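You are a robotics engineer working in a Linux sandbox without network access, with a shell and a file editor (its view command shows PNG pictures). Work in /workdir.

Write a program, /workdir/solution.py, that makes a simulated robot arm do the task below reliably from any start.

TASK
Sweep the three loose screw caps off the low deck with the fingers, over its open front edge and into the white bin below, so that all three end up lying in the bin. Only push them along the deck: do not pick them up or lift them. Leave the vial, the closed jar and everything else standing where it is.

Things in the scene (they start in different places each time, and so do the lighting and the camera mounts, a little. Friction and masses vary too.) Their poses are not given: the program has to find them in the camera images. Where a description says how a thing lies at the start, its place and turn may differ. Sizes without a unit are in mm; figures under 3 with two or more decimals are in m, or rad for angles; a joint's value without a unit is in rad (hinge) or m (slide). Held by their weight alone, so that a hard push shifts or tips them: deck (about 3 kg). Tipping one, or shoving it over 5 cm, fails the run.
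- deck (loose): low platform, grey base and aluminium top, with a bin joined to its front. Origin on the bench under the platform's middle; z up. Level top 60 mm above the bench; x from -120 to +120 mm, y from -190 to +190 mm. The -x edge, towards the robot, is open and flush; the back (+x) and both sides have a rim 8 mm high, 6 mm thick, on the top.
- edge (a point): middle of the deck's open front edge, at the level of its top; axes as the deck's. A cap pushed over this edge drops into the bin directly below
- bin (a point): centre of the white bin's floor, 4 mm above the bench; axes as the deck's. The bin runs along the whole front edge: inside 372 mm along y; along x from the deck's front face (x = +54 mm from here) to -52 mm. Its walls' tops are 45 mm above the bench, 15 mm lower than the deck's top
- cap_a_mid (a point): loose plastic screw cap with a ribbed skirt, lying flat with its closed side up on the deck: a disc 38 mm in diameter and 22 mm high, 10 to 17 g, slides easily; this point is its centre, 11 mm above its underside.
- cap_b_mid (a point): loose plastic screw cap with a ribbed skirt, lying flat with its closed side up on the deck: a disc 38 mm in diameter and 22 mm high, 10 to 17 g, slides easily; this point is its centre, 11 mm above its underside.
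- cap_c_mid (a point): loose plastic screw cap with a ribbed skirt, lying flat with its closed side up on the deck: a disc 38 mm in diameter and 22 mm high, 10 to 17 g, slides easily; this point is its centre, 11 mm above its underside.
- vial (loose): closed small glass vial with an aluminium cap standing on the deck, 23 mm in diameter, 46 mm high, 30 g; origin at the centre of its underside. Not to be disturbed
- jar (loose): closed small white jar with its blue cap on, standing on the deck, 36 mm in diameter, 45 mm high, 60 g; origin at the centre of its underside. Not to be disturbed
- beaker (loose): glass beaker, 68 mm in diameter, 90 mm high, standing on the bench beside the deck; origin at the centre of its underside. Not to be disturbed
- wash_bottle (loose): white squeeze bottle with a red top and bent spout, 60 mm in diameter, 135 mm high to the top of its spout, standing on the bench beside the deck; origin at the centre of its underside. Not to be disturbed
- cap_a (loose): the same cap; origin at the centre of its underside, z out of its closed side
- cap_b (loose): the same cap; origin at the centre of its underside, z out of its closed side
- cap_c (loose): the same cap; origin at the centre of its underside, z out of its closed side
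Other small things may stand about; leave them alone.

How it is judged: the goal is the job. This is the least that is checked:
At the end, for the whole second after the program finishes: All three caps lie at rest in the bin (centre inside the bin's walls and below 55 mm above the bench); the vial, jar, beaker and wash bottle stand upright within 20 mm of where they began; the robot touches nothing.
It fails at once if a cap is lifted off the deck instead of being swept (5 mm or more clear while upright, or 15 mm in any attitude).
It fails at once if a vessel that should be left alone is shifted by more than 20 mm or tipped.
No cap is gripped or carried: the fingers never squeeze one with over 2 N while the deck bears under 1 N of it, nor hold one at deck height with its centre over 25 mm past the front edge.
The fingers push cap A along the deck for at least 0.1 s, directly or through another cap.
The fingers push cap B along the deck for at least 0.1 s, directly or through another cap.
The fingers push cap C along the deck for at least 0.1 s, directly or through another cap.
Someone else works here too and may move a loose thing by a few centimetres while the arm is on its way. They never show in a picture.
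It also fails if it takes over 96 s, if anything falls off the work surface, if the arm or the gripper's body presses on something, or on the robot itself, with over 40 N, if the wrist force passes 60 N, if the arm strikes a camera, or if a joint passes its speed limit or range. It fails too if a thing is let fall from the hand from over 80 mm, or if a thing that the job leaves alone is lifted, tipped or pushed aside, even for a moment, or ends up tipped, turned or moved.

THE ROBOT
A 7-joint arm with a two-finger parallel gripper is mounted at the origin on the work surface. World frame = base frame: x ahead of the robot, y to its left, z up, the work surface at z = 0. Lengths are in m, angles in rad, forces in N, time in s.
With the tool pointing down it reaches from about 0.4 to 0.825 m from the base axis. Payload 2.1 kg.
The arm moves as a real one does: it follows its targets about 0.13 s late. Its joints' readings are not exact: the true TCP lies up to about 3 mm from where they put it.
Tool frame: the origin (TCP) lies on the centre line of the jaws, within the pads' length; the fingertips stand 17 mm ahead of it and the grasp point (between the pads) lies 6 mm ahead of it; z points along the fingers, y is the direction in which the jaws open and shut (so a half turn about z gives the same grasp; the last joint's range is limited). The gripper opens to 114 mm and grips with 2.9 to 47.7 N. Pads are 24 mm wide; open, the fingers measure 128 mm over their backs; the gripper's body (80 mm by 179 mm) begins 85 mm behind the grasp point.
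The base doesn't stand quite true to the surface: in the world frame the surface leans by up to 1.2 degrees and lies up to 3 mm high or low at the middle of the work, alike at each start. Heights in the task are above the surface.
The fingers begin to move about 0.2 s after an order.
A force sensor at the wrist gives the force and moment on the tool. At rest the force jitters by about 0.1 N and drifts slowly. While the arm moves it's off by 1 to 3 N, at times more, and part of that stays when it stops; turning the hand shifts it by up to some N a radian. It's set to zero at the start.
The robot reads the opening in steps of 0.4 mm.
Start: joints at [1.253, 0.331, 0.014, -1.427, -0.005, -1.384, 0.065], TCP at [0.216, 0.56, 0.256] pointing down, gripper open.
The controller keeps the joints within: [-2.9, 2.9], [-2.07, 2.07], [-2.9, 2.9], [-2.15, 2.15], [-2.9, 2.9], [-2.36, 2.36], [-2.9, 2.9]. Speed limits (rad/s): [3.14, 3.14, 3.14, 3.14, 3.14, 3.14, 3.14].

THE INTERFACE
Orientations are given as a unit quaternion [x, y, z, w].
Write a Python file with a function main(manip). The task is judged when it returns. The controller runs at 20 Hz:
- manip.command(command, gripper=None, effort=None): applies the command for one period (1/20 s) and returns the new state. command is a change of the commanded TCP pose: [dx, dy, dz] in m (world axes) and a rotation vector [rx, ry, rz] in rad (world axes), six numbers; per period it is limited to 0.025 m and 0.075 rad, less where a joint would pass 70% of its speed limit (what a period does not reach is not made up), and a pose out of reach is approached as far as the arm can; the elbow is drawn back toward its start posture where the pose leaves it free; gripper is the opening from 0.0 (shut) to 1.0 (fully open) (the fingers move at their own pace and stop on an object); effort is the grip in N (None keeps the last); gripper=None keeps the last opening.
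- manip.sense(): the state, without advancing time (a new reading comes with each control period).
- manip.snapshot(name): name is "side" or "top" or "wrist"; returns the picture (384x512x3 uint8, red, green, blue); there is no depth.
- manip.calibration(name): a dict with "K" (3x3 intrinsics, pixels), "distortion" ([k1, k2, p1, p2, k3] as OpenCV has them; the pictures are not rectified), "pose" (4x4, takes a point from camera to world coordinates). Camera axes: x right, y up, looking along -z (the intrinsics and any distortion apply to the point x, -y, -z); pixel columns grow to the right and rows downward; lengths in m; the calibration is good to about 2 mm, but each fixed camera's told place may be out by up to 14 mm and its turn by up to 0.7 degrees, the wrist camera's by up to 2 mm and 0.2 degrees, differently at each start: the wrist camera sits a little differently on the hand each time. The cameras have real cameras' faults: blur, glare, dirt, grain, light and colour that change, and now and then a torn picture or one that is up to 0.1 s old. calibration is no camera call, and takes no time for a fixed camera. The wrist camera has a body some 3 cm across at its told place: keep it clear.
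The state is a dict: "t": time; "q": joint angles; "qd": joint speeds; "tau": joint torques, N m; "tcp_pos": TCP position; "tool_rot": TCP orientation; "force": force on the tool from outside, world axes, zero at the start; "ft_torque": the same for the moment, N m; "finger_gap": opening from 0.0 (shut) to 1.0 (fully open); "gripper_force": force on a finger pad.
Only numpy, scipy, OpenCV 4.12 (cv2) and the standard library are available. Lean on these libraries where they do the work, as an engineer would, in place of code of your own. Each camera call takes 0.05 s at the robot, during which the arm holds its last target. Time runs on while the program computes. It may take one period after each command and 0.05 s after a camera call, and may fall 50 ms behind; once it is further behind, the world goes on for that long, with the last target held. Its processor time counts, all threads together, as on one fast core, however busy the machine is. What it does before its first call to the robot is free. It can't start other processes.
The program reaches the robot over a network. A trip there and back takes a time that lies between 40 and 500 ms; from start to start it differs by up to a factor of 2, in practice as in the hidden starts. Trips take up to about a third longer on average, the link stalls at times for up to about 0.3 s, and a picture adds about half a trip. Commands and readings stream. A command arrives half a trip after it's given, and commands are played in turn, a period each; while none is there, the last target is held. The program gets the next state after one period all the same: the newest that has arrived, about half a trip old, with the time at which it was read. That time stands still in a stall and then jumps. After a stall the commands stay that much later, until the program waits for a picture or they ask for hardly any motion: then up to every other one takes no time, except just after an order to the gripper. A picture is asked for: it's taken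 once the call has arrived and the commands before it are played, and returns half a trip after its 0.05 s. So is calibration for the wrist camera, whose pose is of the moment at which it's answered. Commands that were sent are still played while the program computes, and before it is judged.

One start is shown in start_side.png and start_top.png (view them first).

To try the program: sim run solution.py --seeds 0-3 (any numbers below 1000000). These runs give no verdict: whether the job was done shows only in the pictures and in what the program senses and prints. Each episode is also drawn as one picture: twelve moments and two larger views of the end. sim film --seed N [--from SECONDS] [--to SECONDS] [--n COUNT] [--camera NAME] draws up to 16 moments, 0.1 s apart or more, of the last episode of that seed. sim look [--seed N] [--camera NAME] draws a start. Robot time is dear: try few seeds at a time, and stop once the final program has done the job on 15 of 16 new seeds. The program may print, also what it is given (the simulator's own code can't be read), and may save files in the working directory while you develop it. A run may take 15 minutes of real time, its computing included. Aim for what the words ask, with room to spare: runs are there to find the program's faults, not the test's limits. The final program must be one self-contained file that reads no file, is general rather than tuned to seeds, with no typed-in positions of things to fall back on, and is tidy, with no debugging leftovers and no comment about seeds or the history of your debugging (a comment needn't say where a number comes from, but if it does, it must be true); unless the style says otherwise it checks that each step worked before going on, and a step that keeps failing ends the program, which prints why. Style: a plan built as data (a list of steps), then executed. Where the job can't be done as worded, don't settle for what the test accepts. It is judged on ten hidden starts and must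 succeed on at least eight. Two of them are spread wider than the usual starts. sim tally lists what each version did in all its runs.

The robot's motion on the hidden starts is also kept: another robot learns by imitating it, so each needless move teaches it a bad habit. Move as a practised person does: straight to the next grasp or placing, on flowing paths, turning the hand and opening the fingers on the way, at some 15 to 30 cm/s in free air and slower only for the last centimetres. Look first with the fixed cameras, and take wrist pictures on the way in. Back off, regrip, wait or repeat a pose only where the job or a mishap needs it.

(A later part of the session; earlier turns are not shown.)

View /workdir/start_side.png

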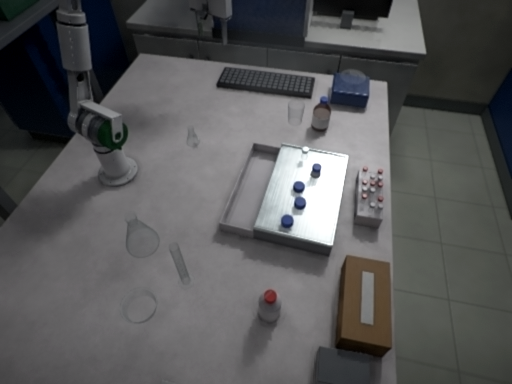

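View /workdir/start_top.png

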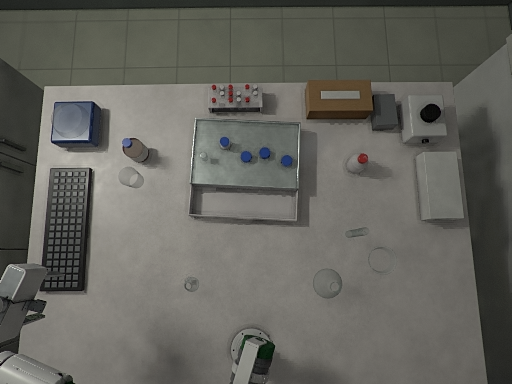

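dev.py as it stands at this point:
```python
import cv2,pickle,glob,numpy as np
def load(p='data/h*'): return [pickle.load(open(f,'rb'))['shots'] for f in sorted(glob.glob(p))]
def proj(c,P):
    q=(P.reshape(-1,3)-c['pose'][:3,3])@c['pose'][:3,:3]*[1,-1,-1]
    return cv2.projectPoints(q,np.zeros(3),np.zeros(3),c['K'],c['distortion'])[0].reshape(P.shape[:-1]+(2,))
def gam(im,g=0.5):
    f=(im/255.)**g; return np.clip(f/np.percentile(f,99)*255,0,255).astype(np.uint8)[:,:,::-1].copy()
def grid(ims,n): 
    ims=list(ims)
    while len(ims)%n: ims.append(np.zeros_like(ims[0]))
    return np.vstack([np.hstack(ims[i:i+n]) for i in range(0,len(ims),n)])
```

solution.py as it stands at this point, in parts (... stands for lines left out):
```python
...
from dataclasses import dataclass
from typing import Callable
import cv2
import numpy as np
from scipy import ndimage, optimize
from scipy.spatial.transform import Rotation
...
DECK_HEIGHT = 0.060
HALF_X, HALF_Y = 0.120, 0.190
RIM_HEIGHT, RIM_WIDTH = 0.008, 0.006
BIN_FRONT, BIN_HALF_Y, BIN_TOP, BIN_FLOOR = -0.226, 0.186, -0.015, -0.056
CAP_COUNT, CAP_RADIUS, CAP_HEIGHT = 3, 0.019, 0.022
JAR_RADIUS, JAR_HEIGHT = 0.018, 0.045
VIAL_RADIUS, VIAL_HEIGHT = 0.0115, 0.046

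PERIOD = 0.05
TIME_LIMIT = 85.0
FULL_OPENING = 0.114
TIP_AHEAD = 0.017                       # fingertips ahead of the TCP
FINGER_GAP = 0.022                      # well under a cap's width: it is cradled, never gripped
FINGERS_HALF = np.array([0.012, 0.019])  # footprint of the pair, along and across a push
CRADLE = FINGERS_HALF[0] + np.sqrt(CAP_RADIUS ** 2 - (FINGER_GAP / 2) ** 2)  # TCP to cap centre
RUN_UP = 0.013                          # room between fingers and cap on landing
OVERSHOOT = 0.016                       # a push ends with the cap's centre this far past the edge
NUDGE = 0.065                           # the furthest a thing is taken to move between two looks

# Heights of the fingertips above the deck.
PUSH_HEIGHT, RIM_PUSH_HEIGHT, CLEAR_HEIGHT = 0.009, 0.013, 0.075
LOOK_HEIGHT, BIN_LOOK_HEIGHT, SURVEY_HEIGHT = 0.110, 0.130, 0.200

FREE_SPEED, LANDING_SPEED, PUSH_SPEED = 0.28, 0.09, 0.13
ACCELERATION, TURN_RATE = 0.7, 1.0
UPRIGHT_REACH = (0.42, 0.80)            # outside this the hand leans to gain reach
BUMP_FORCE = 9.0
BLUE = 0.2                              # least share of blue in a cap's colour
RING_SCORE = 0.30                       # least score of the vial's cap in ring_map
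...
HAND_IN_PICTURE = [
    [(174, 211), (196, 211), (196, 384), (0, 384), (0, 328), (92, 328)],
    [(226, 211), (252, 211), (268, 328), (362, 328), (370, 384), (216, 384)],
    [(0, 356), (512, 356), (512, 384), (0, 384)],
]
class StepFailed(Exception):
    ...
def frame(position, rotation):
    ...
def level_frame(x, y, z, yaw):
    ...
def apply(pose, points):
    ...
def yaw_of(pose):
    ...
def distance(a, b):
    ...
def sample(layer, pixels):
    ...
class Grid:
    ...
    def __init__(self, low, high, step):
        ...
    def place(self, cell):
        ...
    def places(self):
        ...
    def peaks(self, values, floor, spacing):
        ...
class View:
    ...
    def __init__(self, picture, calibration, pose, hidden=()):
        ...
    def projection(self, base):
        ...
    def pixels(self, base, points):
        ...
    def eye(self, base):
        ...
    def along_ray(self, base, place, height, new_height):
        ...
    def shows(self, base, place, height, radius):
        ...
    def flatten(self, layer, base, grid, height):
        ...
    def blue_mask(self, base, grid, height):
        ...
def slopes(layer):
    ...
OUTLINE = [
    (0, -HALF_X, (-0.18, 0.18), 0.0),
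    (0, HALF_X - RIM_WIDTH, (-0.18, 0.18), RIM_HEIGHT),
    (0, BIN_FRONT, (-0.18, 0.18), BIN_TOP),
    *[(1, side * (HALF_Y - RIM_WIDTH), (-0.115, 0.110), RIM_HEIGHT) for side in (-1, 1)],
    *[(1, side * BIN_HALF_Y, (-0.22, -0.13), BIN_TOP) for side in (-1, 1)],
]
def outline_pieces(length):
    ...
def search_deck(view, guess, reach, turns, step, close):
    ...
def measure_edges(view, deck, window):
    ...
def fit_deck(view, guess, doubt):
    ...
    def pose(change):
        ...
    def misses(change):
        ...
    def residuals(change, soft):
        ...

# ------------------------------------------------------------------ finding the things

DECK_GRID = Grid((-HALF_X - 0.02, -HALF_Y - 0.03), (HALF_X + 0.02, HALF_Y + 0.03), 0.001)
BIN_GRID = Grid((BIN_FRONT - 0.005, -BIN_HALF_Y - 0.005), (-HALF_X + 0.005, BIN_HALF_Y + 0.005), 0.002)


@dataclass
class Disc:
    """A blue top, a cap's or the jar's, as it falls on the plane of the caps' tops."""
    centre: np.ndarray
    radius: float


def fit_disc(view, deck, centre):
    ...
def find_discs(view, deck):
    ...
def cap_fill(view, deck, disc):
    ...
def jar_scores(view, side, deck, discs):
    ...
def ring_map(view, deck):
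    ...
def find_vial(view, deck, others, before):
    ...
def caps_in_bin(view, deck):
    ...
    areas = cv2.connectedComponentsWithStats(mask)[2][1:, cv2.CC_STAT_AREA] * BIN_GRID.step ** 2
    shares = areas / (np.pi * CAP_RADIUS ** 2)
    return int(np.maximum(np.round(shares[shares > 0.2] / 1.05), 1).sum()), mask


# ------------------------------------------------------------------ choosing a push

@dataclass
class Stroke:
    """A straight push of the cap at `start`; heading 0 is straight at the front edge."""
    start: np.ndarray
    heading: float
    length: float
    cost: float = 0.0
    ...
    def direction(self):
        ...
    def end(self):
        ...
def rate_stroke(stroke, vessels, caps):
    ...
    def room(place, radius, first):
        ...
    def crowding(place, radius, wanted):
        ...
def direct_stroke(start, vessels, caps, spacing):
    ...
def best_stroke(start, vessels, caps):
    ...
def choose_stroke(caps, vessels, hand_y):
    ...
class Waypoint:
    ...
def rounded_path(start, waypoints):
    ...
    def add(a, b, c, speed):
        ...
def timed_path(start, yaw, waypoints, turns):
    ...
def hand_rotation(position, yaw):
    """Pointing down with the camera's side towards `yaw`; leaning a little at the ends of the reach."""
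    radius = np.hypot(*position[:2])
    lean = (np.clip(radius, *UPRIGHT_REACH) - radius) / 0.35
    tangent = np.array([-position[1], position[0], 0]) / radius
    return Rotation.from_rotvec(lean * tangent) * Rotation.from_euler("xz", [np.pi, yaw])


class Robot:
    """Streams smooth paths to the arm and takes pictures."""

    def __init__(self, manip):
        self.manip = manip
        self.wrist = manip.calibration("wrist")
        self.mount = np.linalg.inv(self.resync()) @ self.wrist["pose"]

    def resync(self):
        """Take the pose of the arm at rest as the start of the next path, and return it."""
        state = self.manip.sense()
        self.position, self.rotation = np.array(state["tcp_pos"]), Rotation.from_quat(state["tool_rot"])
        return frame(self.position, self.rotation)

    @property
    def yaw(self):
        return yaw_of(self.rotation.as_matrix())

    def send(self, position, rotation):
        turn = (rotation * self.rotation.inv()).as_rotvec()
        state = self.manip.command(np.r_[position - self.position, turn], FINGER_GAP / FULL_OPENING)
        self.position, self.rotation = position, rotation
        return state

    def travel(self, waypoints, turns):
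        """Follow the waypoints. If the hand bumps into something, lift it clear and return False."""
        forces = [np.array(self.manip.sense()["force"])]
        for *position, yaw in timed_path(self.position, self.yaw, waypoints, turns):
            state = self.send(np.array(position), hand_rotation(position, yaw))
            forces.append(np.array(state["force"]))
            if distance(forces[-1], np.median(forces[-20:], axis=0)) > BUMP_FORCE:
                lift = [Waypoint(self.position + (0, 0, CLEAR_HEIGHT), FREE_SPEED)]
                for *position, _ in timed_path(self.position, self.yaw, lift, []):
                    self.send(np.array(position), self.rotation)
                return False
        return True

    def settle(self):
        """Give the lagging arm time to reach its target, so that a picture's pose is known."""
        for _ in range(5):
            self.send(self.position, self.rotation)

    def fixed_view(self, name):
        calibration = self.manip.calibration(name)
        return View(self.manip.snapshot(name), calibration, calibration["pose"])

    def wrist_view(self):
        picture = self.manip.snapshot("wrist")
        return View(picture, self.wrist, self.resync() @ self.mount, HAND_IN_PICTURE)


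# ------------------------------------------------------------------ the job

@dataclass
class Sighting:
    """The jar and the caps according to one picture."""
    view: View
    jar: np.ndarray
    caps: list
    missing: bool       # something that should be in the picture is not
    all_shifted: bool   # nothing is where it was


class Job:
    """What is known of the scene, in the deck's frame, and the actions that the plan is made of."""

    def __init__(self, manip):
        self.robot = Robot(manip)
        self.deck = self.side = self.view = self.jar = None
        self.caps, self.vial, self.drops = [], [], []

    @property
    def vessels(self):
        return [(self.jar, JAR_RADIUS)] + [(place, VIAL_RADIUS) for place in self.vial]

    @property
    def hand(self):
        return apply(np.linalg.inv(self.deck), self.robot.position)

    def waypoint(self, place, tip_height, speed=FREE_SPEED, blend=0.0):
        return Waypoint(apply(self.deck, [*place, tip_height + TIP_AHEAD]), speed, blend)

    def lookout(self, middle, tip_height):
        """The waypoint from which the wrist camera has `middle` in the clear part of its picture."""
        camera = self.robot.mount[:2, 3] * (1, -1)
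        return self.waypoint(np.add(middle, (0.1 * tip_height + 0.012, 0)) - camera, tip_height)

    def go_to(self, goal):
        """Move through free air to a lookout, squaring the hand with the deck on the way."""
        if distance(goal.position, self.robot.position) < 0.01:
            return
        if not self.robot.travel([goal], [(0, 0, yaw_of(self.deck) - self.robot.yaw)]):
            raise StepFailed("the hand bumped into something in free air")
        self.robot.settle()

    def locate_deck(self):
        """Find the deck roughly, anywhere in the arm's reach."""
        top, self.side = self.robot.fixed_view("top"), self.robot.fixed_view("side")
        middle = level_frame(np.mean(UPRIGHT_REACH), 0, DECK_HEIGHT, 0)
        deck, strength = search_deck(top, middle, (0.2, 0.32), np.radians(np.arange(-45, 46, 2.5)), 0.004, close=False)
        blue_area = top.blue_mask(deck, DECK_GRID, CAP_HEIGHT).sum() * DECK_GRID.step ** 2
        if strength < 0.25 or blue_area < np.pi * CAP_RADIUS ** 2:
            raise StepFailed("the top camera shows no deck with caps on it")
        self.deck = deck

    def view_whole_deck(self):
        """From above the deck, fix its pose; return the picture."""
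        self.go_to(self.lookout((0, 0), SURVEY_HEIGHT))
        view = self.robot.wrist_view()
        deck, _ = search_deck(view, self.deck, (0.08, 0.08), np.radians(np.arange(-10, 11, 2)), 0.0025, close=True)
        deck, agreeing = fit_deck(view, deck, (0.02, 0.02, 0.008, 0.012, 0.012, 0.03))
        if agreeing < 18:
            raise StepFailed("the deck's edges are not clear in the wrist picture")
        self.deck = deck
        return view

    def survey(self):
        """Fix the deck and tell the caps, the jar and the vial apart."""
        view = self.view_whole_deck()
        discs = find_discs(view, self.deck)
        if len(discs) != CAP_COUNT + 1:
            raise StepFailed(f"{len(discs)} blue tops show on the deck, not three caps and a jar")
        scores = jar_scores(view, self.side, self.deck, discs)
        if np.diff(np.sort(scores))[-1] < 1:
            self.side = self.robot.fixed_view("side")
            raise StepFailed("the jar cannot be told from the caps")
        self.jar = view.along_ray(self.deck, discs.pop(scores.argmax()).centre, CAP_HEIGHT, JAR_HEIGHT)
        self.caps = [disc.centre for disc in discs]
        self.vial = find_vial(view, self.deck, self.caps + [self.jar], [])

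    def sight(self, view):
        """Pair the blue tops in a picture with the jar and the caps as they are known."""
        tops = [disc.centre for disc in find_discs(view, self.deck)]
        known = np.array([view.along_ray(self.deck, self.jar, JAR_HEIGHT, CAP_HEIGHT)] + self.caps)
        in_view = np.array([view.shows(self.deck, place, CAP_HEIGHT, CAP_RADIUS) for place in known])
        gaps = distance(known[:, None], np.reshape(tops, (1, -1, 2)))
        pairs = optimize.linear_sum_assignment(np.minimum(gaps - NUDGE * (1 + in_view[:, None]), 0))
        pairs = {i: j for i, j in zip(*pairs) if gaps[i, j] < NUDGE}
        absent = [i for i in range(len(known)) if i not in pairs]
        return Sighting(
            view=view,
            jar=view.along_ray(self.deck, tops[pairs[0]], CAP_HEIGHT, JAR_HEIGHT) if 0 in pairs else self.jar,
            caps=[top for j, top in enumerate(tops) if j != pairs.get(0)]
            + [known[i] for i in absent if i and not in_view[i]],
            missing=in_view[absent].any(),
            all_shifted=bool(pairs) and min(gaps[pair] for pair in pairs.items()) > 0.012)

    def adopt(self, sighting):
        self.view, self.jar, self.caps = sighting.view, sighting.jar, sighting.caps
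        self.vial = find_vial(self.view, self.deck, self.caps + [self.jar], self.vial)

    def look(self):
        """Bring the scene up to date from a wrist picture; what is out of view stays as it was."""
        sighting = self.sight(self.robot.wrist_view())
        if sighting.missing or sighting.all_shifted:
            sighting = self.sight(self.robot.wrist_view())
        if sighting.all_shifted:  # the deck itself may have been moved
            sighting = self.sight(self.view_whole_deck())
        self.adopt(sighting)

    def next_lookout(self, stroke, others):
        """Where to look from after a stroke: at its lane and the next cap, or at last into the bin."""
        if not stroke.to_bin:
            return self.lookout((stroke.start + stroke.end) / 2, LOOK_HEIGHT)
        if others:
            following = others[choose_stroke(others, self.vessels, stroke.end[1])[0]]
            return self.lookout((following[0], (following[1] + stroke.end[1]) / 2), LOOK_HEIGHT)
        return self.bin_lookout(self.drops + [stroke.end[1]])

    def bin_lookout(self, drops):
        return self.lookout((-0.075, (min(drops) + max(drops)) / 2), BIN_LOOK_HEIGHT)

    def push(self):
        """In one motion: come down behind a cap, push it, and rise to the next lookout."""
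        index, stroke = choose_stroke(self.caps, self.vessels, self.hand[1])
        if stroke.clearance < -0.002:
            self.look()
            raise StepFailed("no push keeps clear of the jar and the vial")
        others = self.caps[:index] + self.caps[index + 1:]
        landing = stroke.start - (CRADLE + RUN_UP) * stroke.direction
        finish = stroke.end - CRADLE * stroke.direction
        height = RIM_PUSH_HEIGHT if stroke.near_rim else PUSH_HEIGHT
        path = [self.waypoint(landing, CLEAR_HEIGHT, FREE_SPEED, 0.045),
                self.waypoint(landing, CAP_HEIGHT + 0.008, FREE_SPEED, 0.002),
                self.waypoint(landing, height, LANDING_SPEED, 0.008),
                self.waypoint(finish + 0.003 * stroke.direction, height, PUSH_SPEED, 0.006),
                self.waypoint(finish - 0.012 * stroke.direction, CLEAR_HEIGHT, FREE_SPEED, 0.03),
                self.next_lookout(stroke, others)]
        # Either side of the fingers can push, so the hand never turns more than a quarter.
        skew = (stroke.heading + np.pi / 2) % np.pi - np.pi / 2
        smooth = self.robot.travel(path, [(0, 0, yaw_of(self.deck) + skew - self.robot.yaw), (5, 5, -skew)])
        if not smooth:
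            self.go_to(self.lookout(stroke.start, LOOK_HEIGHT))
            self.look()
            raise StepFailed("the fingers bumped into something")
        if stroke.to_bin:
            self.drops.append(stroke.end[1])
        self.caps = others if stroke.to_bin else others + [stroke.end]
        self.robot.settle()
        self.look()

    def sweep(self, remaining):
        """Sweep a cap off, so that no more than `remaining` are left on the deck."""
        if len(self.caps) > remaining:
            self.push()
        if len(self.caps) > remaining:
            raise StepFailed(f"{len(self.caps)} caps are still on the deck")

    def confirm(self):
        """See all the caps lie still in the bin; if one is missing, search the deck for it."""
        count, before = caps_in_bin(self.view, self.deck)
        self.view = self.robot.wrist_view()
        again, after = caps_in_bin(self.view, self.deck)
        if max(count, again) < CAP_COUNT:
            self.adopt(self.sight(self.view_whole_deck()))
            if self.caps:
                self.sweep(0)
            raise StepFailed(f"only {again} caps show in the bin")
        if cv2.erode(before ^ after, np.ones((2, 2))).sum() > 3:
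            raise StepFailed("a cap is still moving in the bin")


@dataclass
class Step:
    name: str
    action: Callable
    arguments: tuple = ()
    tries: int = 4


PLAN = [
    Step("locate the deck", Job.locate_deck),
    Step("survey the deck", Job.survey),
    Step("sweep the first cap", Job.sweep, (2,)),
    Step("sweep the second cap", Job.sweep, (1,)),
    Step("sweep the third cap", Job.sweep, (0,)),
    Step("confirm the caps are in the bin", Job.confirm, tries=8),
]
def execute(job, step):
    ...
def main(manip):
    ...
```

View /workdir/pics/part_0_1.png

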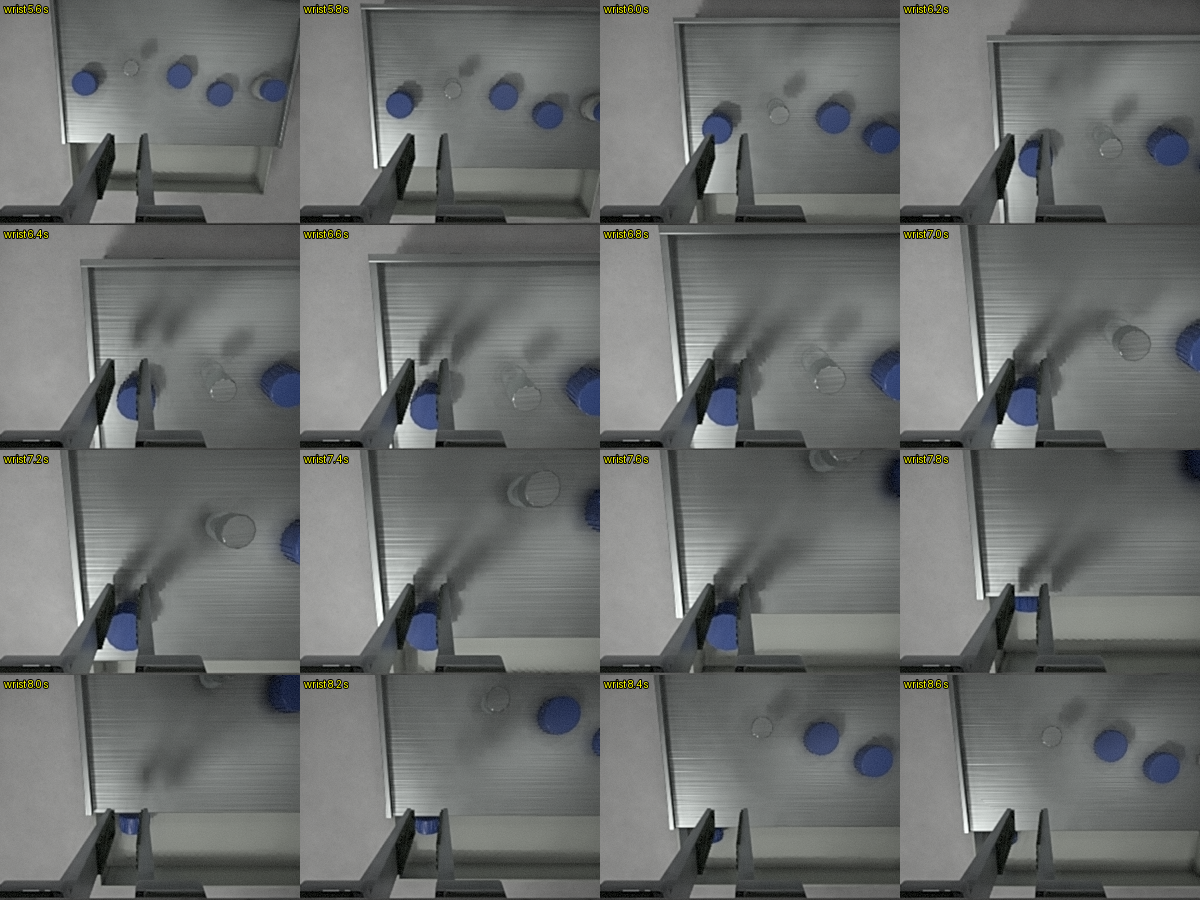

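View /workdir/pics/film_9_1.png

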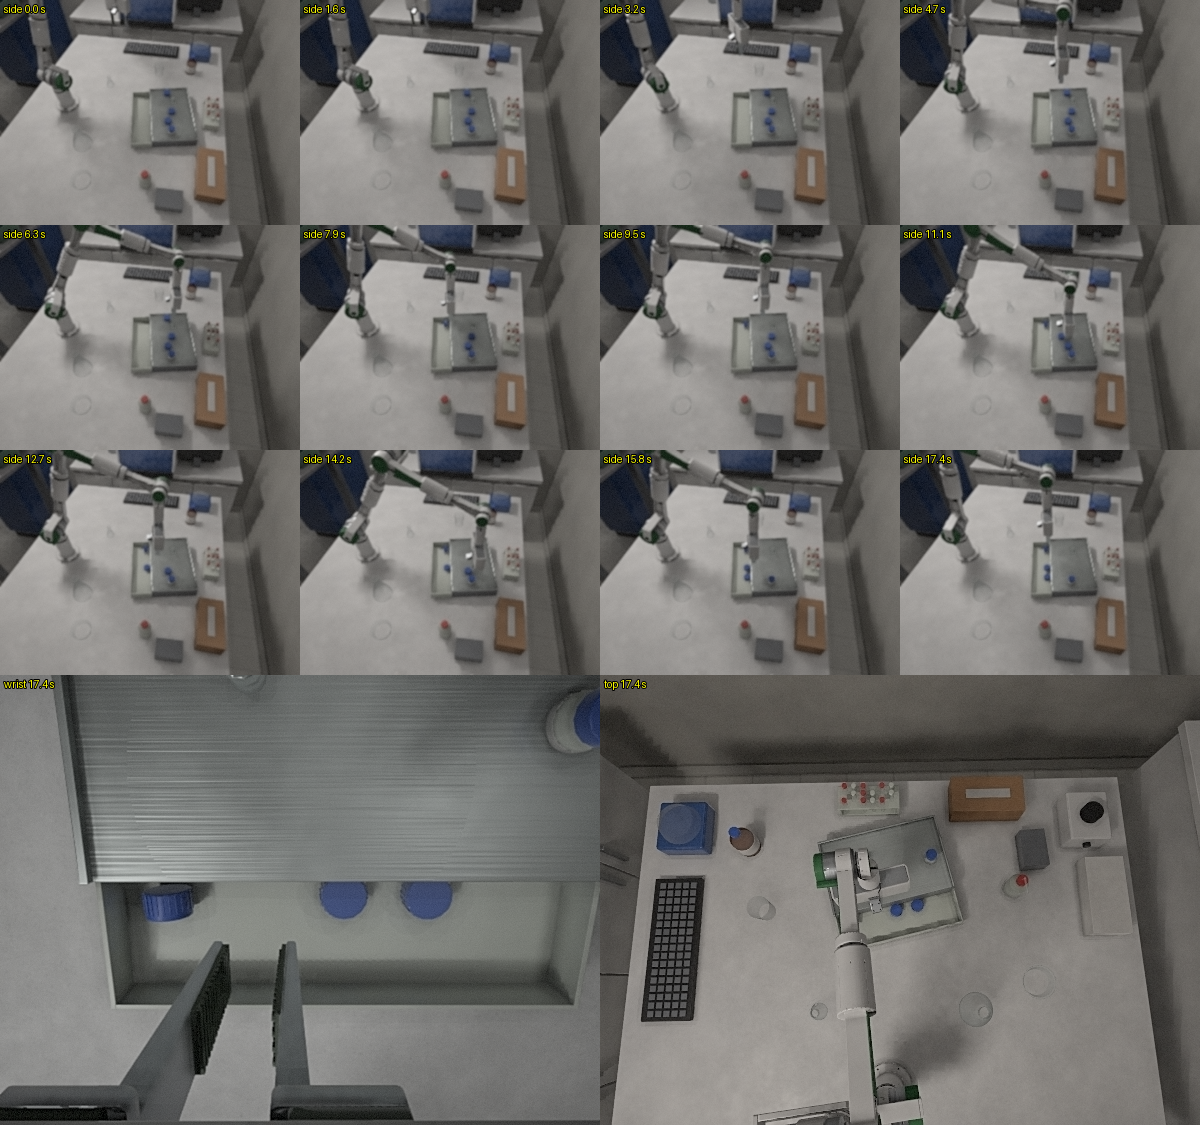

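```bash
cd /workdir; cat solution.py - > touch.py <<'E'

def main(manip):
    job=Job(manip); job.locate_deck(); job.survey(); r=job.robot
    print((job.deck[:3,3]*1000).round(1),np.degrees(job.deck[:2,2]).round(2))
    for p in [(-0.09,0.14),(-0.09,-0.14),(0.085,0.0)]:
        h=job.hand
        r.travel([job.waypoint(h[:2],0.09,blend=.02),job.waypoint(p,0.09,blend=.02),job.waypoint(p,0.012)],[]); r.settle(); r.settle(); r.settle()
        f0=manip.sense()['force'][2]; L=[]
        for k in range(100):
            s=r.send(r.position-(0,0,0.0003),r.rotation); L.append((apply(np.linalg.inv(job.deck),s['tcp_pos'])[2]*1000-17,s['force'][2]-f0))
            if L[-1][1]>2: break
        print(p,'touch at tip height',np.round(L[-4:],1).tolist(),'world',s['tcp_pos'].round(4))
    r.travel([job.waypoint(p,0.09)],[])
E
sim run touch.py --seeds 2,5 2>&1 | grep -v drawn
sed -i 's/^FREE_SPEED, LANDING_SPEED, PUSH_SPEED = .*/FREE_SPEED, LANDING_SPEED, PUSH_SPEED = 0.28, 0.09, 0.18/; s/^OVERSHOOT = 0.016   /OVERSHOOT = 0.028   /' solution.py; cat solution.py wrap.txt > rec.py; sim run rec.py --seeds 3-4
```

```text
seed 2: ran (21.41 s, 0.26 s of it while the program computed)
  peaks (forces smoothed over 0.04 s; joint_speed as a share of its limit): {'wrist_N': 9.34, 'joint_speed': 0.22}
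  printed:
    [578.8  76.7  52.5] [-0.23  0.02]
    (-0.09, 0.14) touch at tip height [[2.6, -0.3], [2.5, 1.1], [2.5, 1.6], [2.5, 2.7]] world [0.5176 0.2311 0.0717]
    (-0.09, -0.14) touch at tip height [[4.7, -0.2], [4.4, -0.2], [4.1, 0.7], [4.1, 2.2]] world [ 0.463  -0.0436  0.0731]
    (0.085, 0.0) touch at tip height [[3.5, 0.2], [3.5, 0.8], [3.5, 1.9], [3.4, 2.3]] world [0.6619 0.0596 0.0733]
seed 5: ran (21.38 s, 0.28 s of it while the program computed)
  peaks (forces smoothed over 0.04 s; joint_speed as a share of its limit): {'wrist_N': 11.65, 'joint_speed': 0.22}
  printed:
    [569.5 161.1  51.4] [-0.37  0.04]
    (-0.09, 0.14) touch at tip height [[4.2, 0.2], [3.8, 0.5], [3.4, 0.3], [3.3, 2.0]] world [0.4933 0.3088 0.0712]
    (-0.09, -0.14) touch at tip height [[5.4, 0.1], [5.1, 0.0], [5.0, 1.3], [4.9, 2.9]] world [0.4656 0.0301 0.0727]
    (0.085, 0.0) touch at tip height [[3.9, -0.3], [3.8, 0.8], [3.8, 1.5], [3.7, 2.3]] world [0.6536 0.1521 0.0727]
2 run
seed 3: ran (20.42 s, 0.33 s of it while the program computed)
  peaks (forces smoothed over 0.04 s; joint_speed as a share of its limit): {'wrist_N': 1.07, 'joint_speed': 0.2}
  printed:
    1.8 locate_deck [568, -138, 60] 2.5 caps [] jar None vial []
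    6.0 survey [569, -124, 55] 2.9 caps [[-29, -141], [-34, 75], [-7, 141]] jar [13, -3] vial [[-15, -68]]
    10.1 adopt [569, -124, 55] 2.9 caps [[-35, 75], [-29, -141]] jar [13, -3] vial [[-15, -68]]
    13.9 adopt [569, -124, 55] 2.9 caps [[-30, -141]] jar [12, -4] vial [[-15, -68]]
    18.2 adopt [569, -124, 55] 2.9 caps [] jar [12, -4] vial [[-15, -68]]
    Done: three caps lie still in the bin.
    max force step 3.7
    data/r_568_-138.pkl
seed 4: ran (29.31 s, 1.37 s of it while the program computed)
  peaks (forces smoothed over 0.04 s; joint_speed as a share of its limit): {'wrist_N': 1.32, 'joint_speed': 0.22}
  printed:
    1.5 locate_deck [564, 108, 60] -12.5 caps [] jar None vial []
    5.0 survey [569, 119, 52] -11.4 caps [[23, 1], [6, -141], [29, -65]] jar [12, 75] vial [[-5, 139]]
    9.2 adopt [569, 119, 52] -11.4 caps [[29, -66], [5, -142]] jar [11, 74] vial [[-5, 139]]
    13.2 adopt [569, 119, 52] -11.4 caps [[4, -140]] jar [11, 74] vial [[-5, 139]]
    17.1 adopt [569, 119, 52] -11.4 caps [] jar [11, 74] vial [[-5, 139]]
    19.5 adopt [568, 118, 51] -11.5 caps [] jar [12, 75] vial [[-5, 139]]
    confirm the caps are in the bin: only 1 caps show in the bin
    20.7 adopt [568, 119, 51] -11.4 caps [] jar [12, 75] vial [[-5, 139]]
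    confirm the caps are in the bin: only 2 caps show in the bin
    21.9 adopt [568, 119, 52] -11.4 caps [] jar [12, 75] vial [[-5, 139]]
    confirm the caps are in the bin: only 2 caps show in the bin
    23.1 adopt [568, 119, 51] -11.4 caps [] jar [12, 75] vial [[-5, 139]]
    confirm the caps are in the bin: only 2 caps show in the bin
    24.2 adopt [568, 119, 51] -11.4 caps [] jar [12, 75] vial [[-5, 139]]
    confirm the caps are in the bin: only 2 caps show in the bin
    25.5 adopt [568, 119, 51] -11.4 caps [] jar [12, 75] vial [[-5, 139]]
    confirm the caps are in the bin: only 2 caps show in the bin
    26.7 adopt [568, 119, 51] -11.4 caps [] jar [12, 75] vial [[-5, 139]]
    confirm the caps are in the bin: only 2 caps show in the bin
    27.8 adopt [568, 119, 51] -11.4 caps [] jar [12, 75] vial [[-5, 139]]
    confirm the caps are in the bin: only 2 caps show in the bin
    Stopped: could not confirm the caps are in the bin.
    max force step 4.1
    data/r_564_108.pkl
seed 3 drawn, picture: /workdir/pics/film_13_3.png
seed 4 drawn, picture: /workdir/pics/film_13_4.png
2 run
```

```bash
cd /workdir; cat > show.py <<'E'
import sys; from dev import *
ims=[]
for f in sys.argv[1:]:
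    d=pickle.load(open(f,'rb')); w=[gam(x[1],.7) for x in d['shots'] if x[0]=='wrist'][:6]
    ims+=w+[w[0]*0]*(6-len(w))
cv2.imwrite('a.png',grid(ims,3))
E
python3 show.py data/r_568_-138.pkl data/r_564_108.pkl
```

View /workdir/a.png

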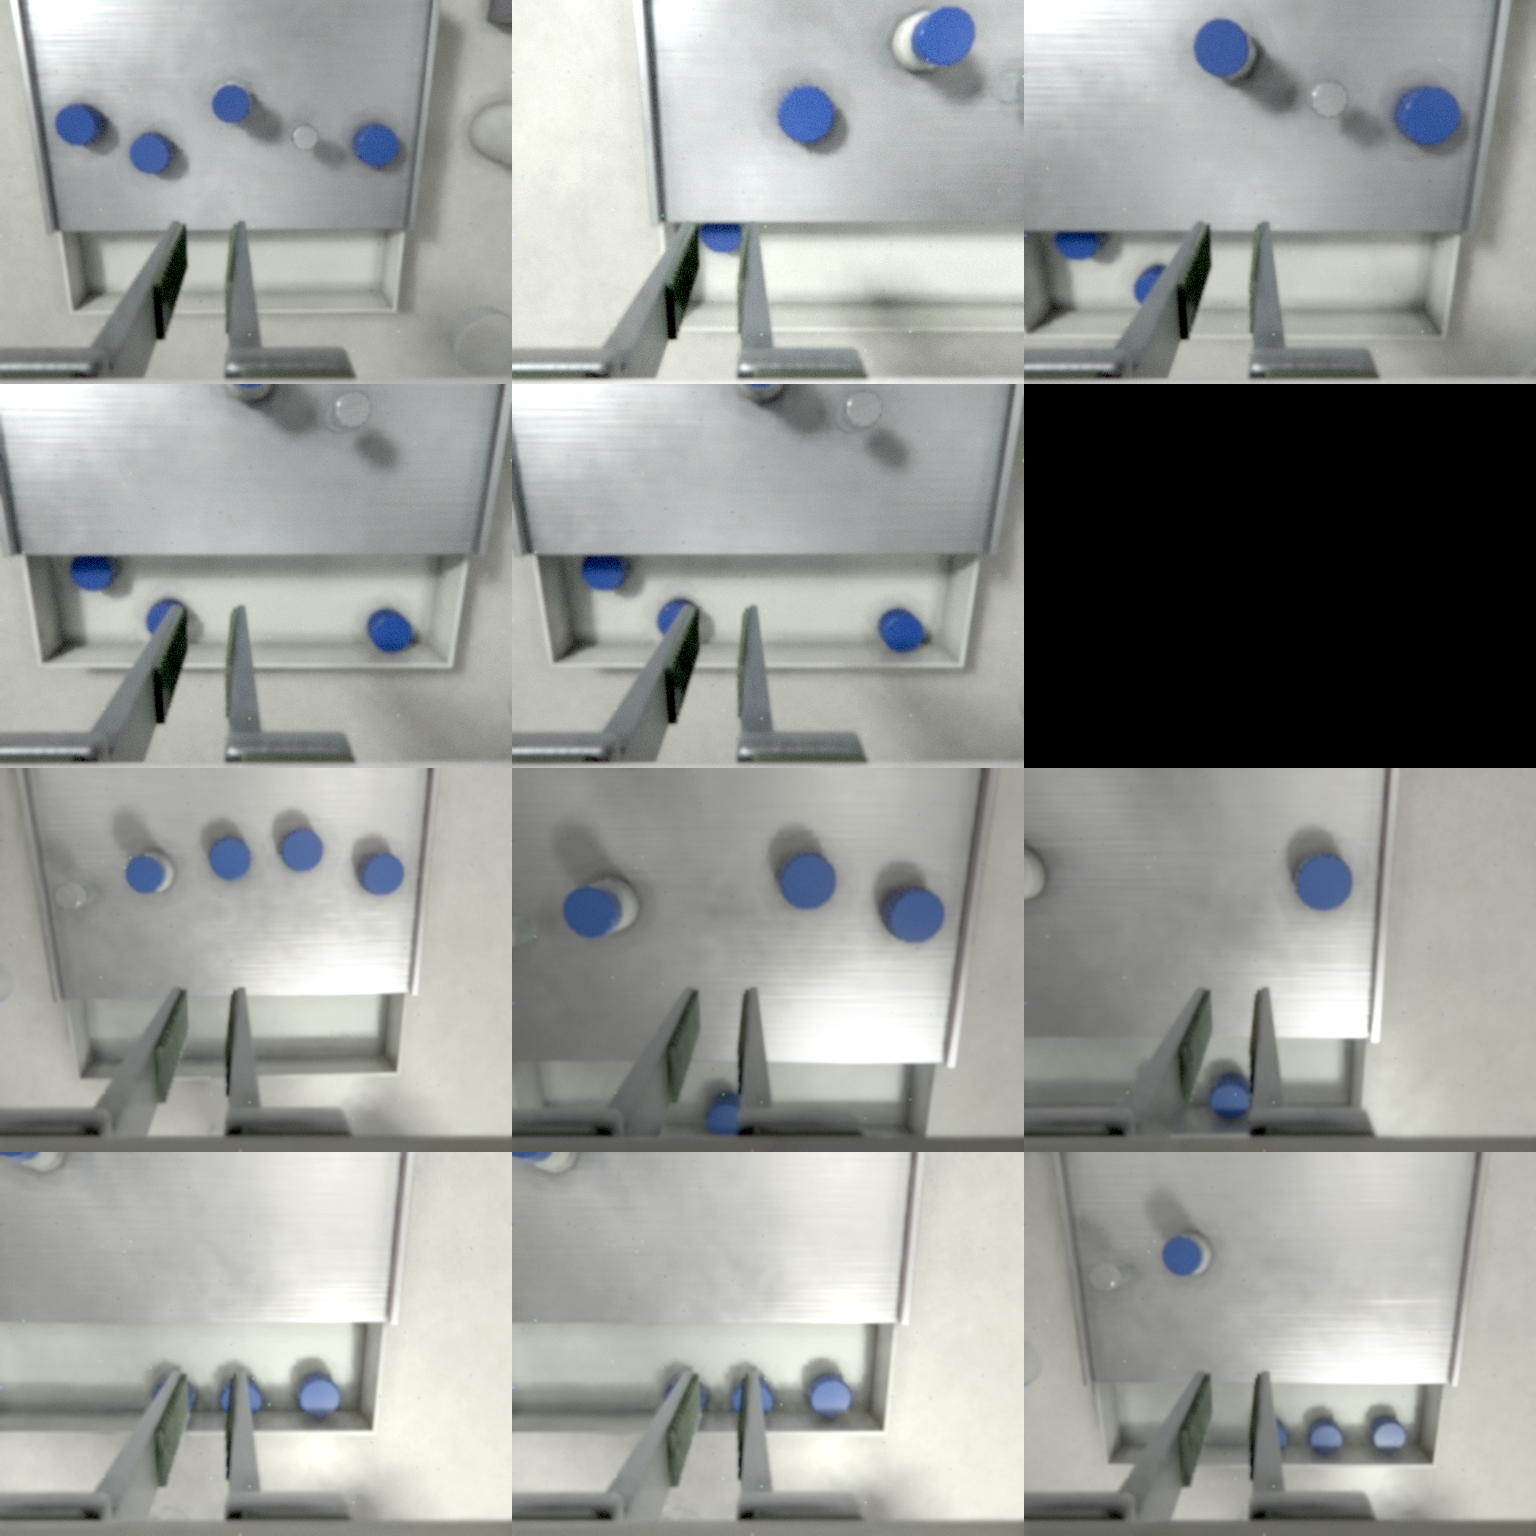

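```bash
cd /workdir; python3 - <<'E'
s=open('solution.py').read()
def rep(a,b):
    global s
    assert s.count(a)==1,a
    s=s.replace(a,b)
rep("self.lookout((-0.075, (min","self.lookout((-HALF_X, (min")
rep("[*place, tip_height + TIP_AHEAD]","[*place, tip_height + TIP_AHEAD + FIT_TOO_LOW]")
rep("FINGER_GAP = 0.022 ","FIT_TOO_LOW = 0.0035                    # measured by touch: the deck lies this far above its edge fit\nFINGER_GAP = 0.022 ")
a=s.index('    def confirm(self)'); b=s.index('@dataclass\nclass Step')
s=s[:a]+'''    def count_caps(self):
        """See all the caps in the bin; if one is missing, search the deck and sweep it off."""
        count = caps_in_bin(self.view, self.deck)[0]
        if count >= CAP_COUNT:
            return
        self.view = self.robot.wrist_view()
        if caps_in_bin(self.view, self.deck)[0] >= CAP_COUNT:
            return
        self.adopt(self.sight(self.view_whole_deck()))
        if self.caps:
            self.sweep(0)
        else:
            self.go_to(self.bin_lookout([0]))
            self.view = self.robot.wrist_view()
        count = caps_in_bin(self.view, self.deck)[0]
        if count < CAP_COUNT:
            raise StepFailed(f"only {count} caps show in the bin")

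    def check_rest(self):
        """Compare two pictures of the bin: a cap that landed on its rim may roll for a while."""
        before = caps_in_bin(self.view, self.deck)[1]
        self.view = self.robot.wrist_view()
        if cv2.erode(before ^ caps_in_bin(self.view, self.deck)[1], np.ones((2, 2))).sum() > 3:
            raise StepFailed("a cap is still moving")


'''+s[b:]
rep('''    Step("confirm the caps are in the bin", Job.confirm, tries=8),
''','''    Step("count the caps in the bin", Job.count_caps, tries=3),
    Step("see the caps at rest", Job.check_rest, tries=20),
''')
open('solution.py','w').write(s)
E
cat > track.py <<'E'
import sys,pickle; from solution import *
d=pickle.load(open(sys.argv[1],'rb'))
T=[x[3] for x in d['shots'] if x[3]][1]['deck']
for c,s in d['log'][60:135]:
    print('%.2f'%s['t'],(apply(np.linalg.inv(T),s['tcp_pos'])*1000-[0,0,17]).round(1),'v %.2f'%(np.linalg.norm(c[:3])*20),s['force'].round(1))
for x in d['shots']: print(x[0],x[2]['t'],(apply(np.linalg.inv(T),x[2]['tcp_pos'])*1000-[0,0,17]).round(1),np.abs(x[2]['qd']).max().round(3))
E
python3 track.py data/r_564_108.pkl; cat solution.py wrap.txt > rec.py; sim run rec.py --seeds 6-11
```

```text
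5.42 [-43.    7.2 211.2] v 0.28 [0.1 1.7 0.1]
5.45 [-42.6   7.3 210.6] v 0.28 [-0.1  1.3 -0.7]
5.52 [-41.3   7.4 209.1] v 0.28 [ 0.5  1.6 -0. ]
5.56 [-39.8   7.  206.6] v 0.28 [-0.2  1.6  0.2]
5.62 [-34.9   6.8 201.3] v 0.28 [0.6 1.8 0.8]
5.67 [-29.9   6.5 195.1] v 0.28 [0.6 0.6 1.3]
5.71 [-24.9   6.3 188.7] v 0.28 [0.5 1.1 2.5]
5.77 [-17.2   5.6 177.8] v 0.28 [0.4 0.4 1.6]
5.82 [-10.2   4.6 167. ] v 0.25 [-0.5 -0.2  1.4]
5.86 [ -4.2   3.7 157.5] v 0.22 [-0.9  0.2 -0.3]
5.91 [  3.6   2.8 146.2] v 0.19 [-0.6  0.6 -0.5]
5.96 [ 11.9   2.2 135.2] v 0.15 [-0.3  0.6 -0.7]
6.01 [ 20.7   1.7 124.2] v 0.12 [ 0.2 -0.6  0.1]
6.06 [ 30.    1.4 113.2] v 0.09 [ 1.3  2.2 -0.8]
6.12 [ 40.3   0.6 100.2] v 0.09 [ 0.1  1.2 -0.6]
6.16 [46.5 -0.5 90.4] v 0.09 [ 0.6  0.7 -2. ]
6.22 [53.9 -2.4 76.6] v 0.09 [ 1.6  1.4 -0.6]
6.26 [58.1 -2.3 67.7] v 0.08 [-0.1  1.  -0.2]
6.32 [62.3 -1.6 56.5] v 0.08 [-0.1  0.7 -0.2]
6.37 [63.5 -1.5 47.6] v 0.09 [-0.1  1.5 -0.6]
6.42 [63.8 -1.3 40.1] v 0.12 [ 1.3  1.  -0.9]
6.46 [63.7 -1.1 35. ] v 0.16 [-0.2  0.6 -1.3]
6.52 [63.8 -0.8 29.1] v 0.18 [ 0.8  1.8 -0. ]
6.57 [63.7 -0.4 24.5] v 0.18 [0.9 2.  0. ]
6.60 [63.6 -0.3 21.5] v 0.18 [ 0.5  1.7 -0.1]
6.66 [62.6 -0.1 16.6] v 0.18 [0.4 0.7 0.1]
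6.72 [59.9 -0.2 12.3] v 0.18 [0.3 1.8 0.3]
6.76 [56.9 -0.6  9.3] v 0.18 [ 0.6  2.3 -1.4]
6.82 [51.1 -1.5  7.1] v 0.18 [ 0.8  2.  -1.4]
6.87 [45.3 -1.6  6.8] v 0.18 [ 0.8  1.5 -0.7]
6.92 [37.9 -1.5  6.8] v 0.18 [1.2 2.3 0.8]
6.96 [31.1 -1.4  6.9] v 0.18 [2.  0.9 0.9]
7.02 [21.1 -1.2  7.1] v 0.18 [ 2.3  1.4 -0. ]
7.07 [12.3 -1.   7.2] v 0.18 [-0.3 -0.   0.3]
7.12 [ 3.5 -0.8  7.3] v 0.18 [ 1.   0.9 -1.4]
7.17 [-5.5 -0.6  7.3] v 0.18 [ 0.5  0.8 -0.3]
7.22 [-14.4  -0.4   7.4] v 0.18 [ 0.5  0.3 -0.5]
7.26 [-21.8  -0.3   7.5] v 0.18 [0.1 1.7 0.2]
7.31 [-30.7  -0.2   7.5] v 0.15 [2.6 1.4 1. ]
7.36 [-39.6  -0.1   7.6] v 0.12 [1.3 0.7 0.3]
7.41 [-48.5  -0.1   7.7] v 0.08 [ 1.   1.2 -0.8]
7.46 [-57.4  -0.1   7.7] v 0.06 [0.4 2.1 0.9]
7.52 [-67.7  -0.1   7.8] v 0.08 [-0.4  0.6  0.3]
7.57 [-76.6  -0.1   7.9] v 0.11 [0.5 0.7 1.1]
7.60 [-82.5  -0.2   7.9] v 0.15 [0.8 2.  1.7]
7.66 [-92.8  -0.2   8. ] v 0.18 [1.  3.  0.7]
7.71 [-1.012e+02 -1.000e-01  8.100e+00] v 0.22 [2.  1.1 1.3]
7.76 [-1.093e+02 -1.000e-01  8.200e+00] v 0.24 [1.1 0.2 0.4]
7.82 [-1.182e+02  1.000e-01  8.600e+00] v 0.23 [-0.8  0.5 -0.4]
7.87 [-121.4    0.3    9.9] v 0.23 [1.  1.7 0.4]
7.92 [-122.5    0.5   12.6] v 0.24 [ 0.7  2.7 -0.1]
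7.96 [-122.7    0.7   15.3] v 0.27 [-0.1  3.  -0.5]
8.02 [-1.229e+02 -1.000e-01  2.100e+01] v 0.26 [-0.5  1.6  0.1]
8.06 [-122.8   -0.7   26.9] v 0.22 [ 1.   0.8 -0.4]
8.12 [-120.8   -0.4   37. ] v 0.19 [ 0.3  0.9 -1.5]
8.17 [-117.8    0.2   47. ] v 0.15 [-0.3 -1.2  0.3]
8.22 [-113.4    1.    57.2] v 0.12 [-0.4  1.5  0.2]
8.25 [-109.2    0.4   63.7] v 0.09 [0.6 1.8 1.5]
8.31 [-100.3   -0.6   74.3] v 0.05 [0.9 2.6 1.2]
8.37 [-88.1  -2.4  83.3] v 0.02 [-1.4  2.4  0.5]
8.42 [-77.   -4.5  89.4] v 0.00 [-2.7  1.3 -0.2]
8.46 [-67.6  -6.1  93.7] v 0.00 [-1.6  2.6  0.6]
8.51 [-55.7  -8.1  98. ] v 0.00 [-2.1  1.9 -1.3]
8.57 [-45.1 -11.8 102.4] v 0.00 [-0.9  0.2 -0.8]
8.62 [-38.2 -13.  105.3] v 0.00 [ 0.7  0.3 -0.2]
9.28 [-24.6 -13.7 110.4] v 0.02 [0.3 1.1 0.2]
9.31 [-24.6 -13.7 110.4] v 0.05 [0.2 1.1 0.2]
9.38 [-24.6 -13.7 110.4] v 0.09 [0.2 1.3 0.3]
9.43 [-24.6 -13.8 110.4] v 0.12 [0.3 1.3 0.3]
9.47 [-24.6 -13.8 110.4] v 0.15 [0.3 1.2 0.3]
9.53 [-24.6 -13.8 110.4] v 0.19 [0.3 1.  0.2]
9.57 [-24.6 -13.8 110.4] v 0.22 [0.2 1.1 0.3]
9.62 [-24.5 -13.9 110.4] v 0.26 [0.3 1.2 0.4]
9.68 [-24.  -14.  110.3] v 0.28 [0.4 1.2 0.6]
9.71 [-23.4 -14.1 110. ] v 0.28 [0.2 1.1 1. ]
top 0.7 [-434.2  364.3  185.9] 0.002
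side 1.25 [-434.2  364.4  185.9] 0.004
wrist 4.8167 [-42.4   7.7 211. ] 0.014
wrist 9.1667 [-24.7 -13.7 110.4] 0.007
wrist 13.175 [-48.1 -85.4 109.9] 0.004
wrist 17.125 [-125.9  -51.   130. ] 0.006
wrist 17.6667 [-125.7  -51.4  130.2] 0.007
wrist 19.3583 [-44.2  19.  200. ] 0.002
wrist 20.0167 [-44.1  18.8 199.9] 0.003
wrist 20.5583 [-44.1  18.7 199.9] 0.003
wrist 21.2 [-44.1  18.7 199.9] 0.004
wrist 21.7417 [-44.1  18.7 199.9] 0.003
wrist 22.4083 [-44.1  18.7 199.9] 0.002
wrist 22.9417 [-44.1  18.7 199.9] 0.003
wrist 23.6083 [-44.   18.7 199.9] 0.003
wrist 24.15 [-44.1  18.7 199.9] 0.002
wrist 24.8 [-44.1  18.8 199.9] 0.002
wrist 25.35 [-44.1  18.7 199.9] 0.004
wrist 26.0 [-44.1  18.7 199.9] 0.003
wrist 26.5167 [-44.1  18.7 199.9] 0.003
wrist 27.2 [-44.1  18.7 199.9] 0.003
wrist 27.725 [-44.1  18.8 199.9] 0.003
seed 6: ran (18.44 s, 0.31 s of it while the program computed)
  peaks (forces smoothed over 0.04 s; joint_speed as a share of its limit): {'wrist_N': 1.19, 'joint_speed': 0.23}
  printed:
    1.3 locate_deck [658, 90, 60] -2.5 caps [] jar None vial []
    4.8 survey [664, 95, 62] -2.7 caps [[5, 62], [27, -138], [-32, -74]] jar [-34, 139] vial [[8, -6]]
    8.7 adopt [664, 95, 62] -2.7 caps [[-34, -74], [26, -137]] jar [-34, 139] vial [[8, -6]]
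    12.3 adopt [664, 95, 62] -2.7 caps [[27, -142]] jar [-34, 139] vial [[8, -6]]
    16.5 adopt [664, 95, 62] -2.7 caps [] jar [-34, 139] vial [[8, -6]]
    Done: three caps lie still in the bin.
    max force step 3.6
    data/r_658_90.pkl
seed 7: ran (19.58 s, 0.31 s of it while the program computed)
  peaks (forces smoothed over 0.04 s; joint_speed as a share of its limit): {'wrist_N': 1.45, 'joint_speed': 0.2}
  printed:
    1.5 locate_deck [593, 147, 60] -7.5 caps [] jar None vial []
    4.8 survey [575, 160, 53] -7.1 caps [[5, -135], [0, 67], [37, 1]] jar [50, -66] vial [[3, 140]]
    8.9 adopt [575, 160, 53] -7.1 caps [[5, -137], [38, -1]] jar [50, -67] vial [[3, 140]]
    13.2 adopt [575, 160, 53] -7.1 caps [[4, -136]] jar [50, -67] vial [[3, 140]]
    17.5 adopt [575, 160, 53] -7.1 caps [] jar [50, -67] vial [[3, 140]]
    Done: three caps lie still in the bin.
    max force step 4.5
    data/r_593_147.pkl
seed 8: ran (20.35 s, 0.29 s of it while the program computed)
  peaks (forces smoothed over 0.04 s; joint_speed as a share of its limit): {'wrist_N': 2.96, 'joint_speed': 0.21}
  printed:
    1.7 locate_deck [629, 11, 60] 7.5 caps [] jar None vial []
    5.7 survey [630, 20, 54] 9.0 caps [[25, 65], [-27, -1], [21, -141]] jar [-22, 136] vial [[-19, -71]]
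    9.9 adopt [630, 20, 54] 9.0 caps [[-28, -1], [21, -141]] jar [-22, 136] vial [[-19, -71]]
    13.8 adopt [630, 20, 54] 9.0 caps [[20, -143]] jar [-22, 136] vial [[-19, -71]]
    18.2 adopt [630, 20, 54] 9.0 caps [] jar [-22, 136] vial [[-19, -71]]
    Done: three caps lie still in the bin.
    max force step 4.0
    data/r_629_11.pkl
seed 9: ran (18.69 s, 0.3 s of it while the program computed)
  peaks (forces smoothed over 0.04 s; joint_speed as a share of its limit): {'wrist_N': 1.16, 'joint_speed': 0.19}
  printed:
    1.5 locate_deck [630, -90, 60] 7.5 caps [] jar None vial []
    5.5 survey [628, -88, 54] 8.4 caps [[-33, -1], [-14, -68], [-17, 73]] jar [-35, 144] vial [[11, -135]]
    9.2 adopt [628, -88, 54] 8.4 caps [[-15, -68], [-34, -1]] jar [-35, 145] vial [[11, -135]]
    12.8 adopt [628, -88, 54] 8.4 caps [[-15, -68]] jar [-35, 145] vial [[11, -135]]
    16.7 adopt [628, -88, 54] 8.4 caps [] jar [-35, 145] vial [[11, -135]]
    Done: three caps lie still in the bin.
    max force step 3.5
    data/r_630_-90.pkl
seed 10: ran (18.54 s, 0.34 s of it while the program computed)
  peaks (forces smoothed over 0.04 s; joint_speed as a share of its limit): {'wrist_N': 1.23, 'joint_speed': 0.19}
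  printed:
    1.2 locate_deck [638, -139, 60] -10.0 caps [] jar None vial []
    5.3 survey [638, -134, 53] -9.5 caps [[-24, -66], [-19, 74], [3, 143]] jar [-6, 6] vial [[-2, -143]]
    9.1 adopt [638, -134, 53] -9.5 caps [[3, 143], [-20, 74]] jar [-7, 5] vial [[-2, -143]]
    12.8 adopt [638, -134, 53] -9.5 caps [[4, 141]] jar [-6, 4] vial [[-2, -143]]
    16.7 adopt [638, -134, 53] -9.5 caps [] jar [-6, 4] vial [[-2, -143]]
    Done: three caps lie still in the bin.
    max force step 3.8
    data/r_638_-139.pkl
seed 11: ran (20.58 s, 0.34 s of it while the program computed)
  peaks (forces smoothed over 0.04 s; joint_speed as a share of its limit): {'wrist_N': 1.22, 'joint_speed': 0.21}
  printed:
    1.5 locate_deck [605, -111, 60] -15.0 caps [] jar None vial []
    5.6 survey [618, -104, 54] -12.8 caps [[9, 138], [30, 67], [27, 1]] jar [9, -70] vial [[-22, -133]]
    9.9 adopt [618, -104, 54] -12.8 caps [[9, 135], [30, 64]] jar [9, -73] vial [[-14, -114], [-22, -133]]
    14.0 adopt [618, -104, 54] -12.8 caps [[9, 137]] jar [9, -73] vial [[-14, -114], [-22, -133]]
    17.9 adopt [618, -104, 54] -12.8 caps [] jar [9, -73] vial [[-14, -114], [-22, -133]]
    see the caps at rest: a cap is still moving
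    Done: three caps lie still in the bin.
    max force step 4.5
    data/r_605_-111.pkl
seed 6 drawn, picture: /workdir/pics/film_19_6.png
seed 7 drawn, picture: /workdir/pics/film_19_7.png
seed 8 drawn, picture: /workdir/pics/film_19_8.png
seed 9 drawn, picture: /workdir/pics/film_19_9.png
seed 10 drawn, picture: /workdir/pics/film_19_10.png
seed 11 drawn, picture: /workdir/pics/film_19_11.png
6 run
```

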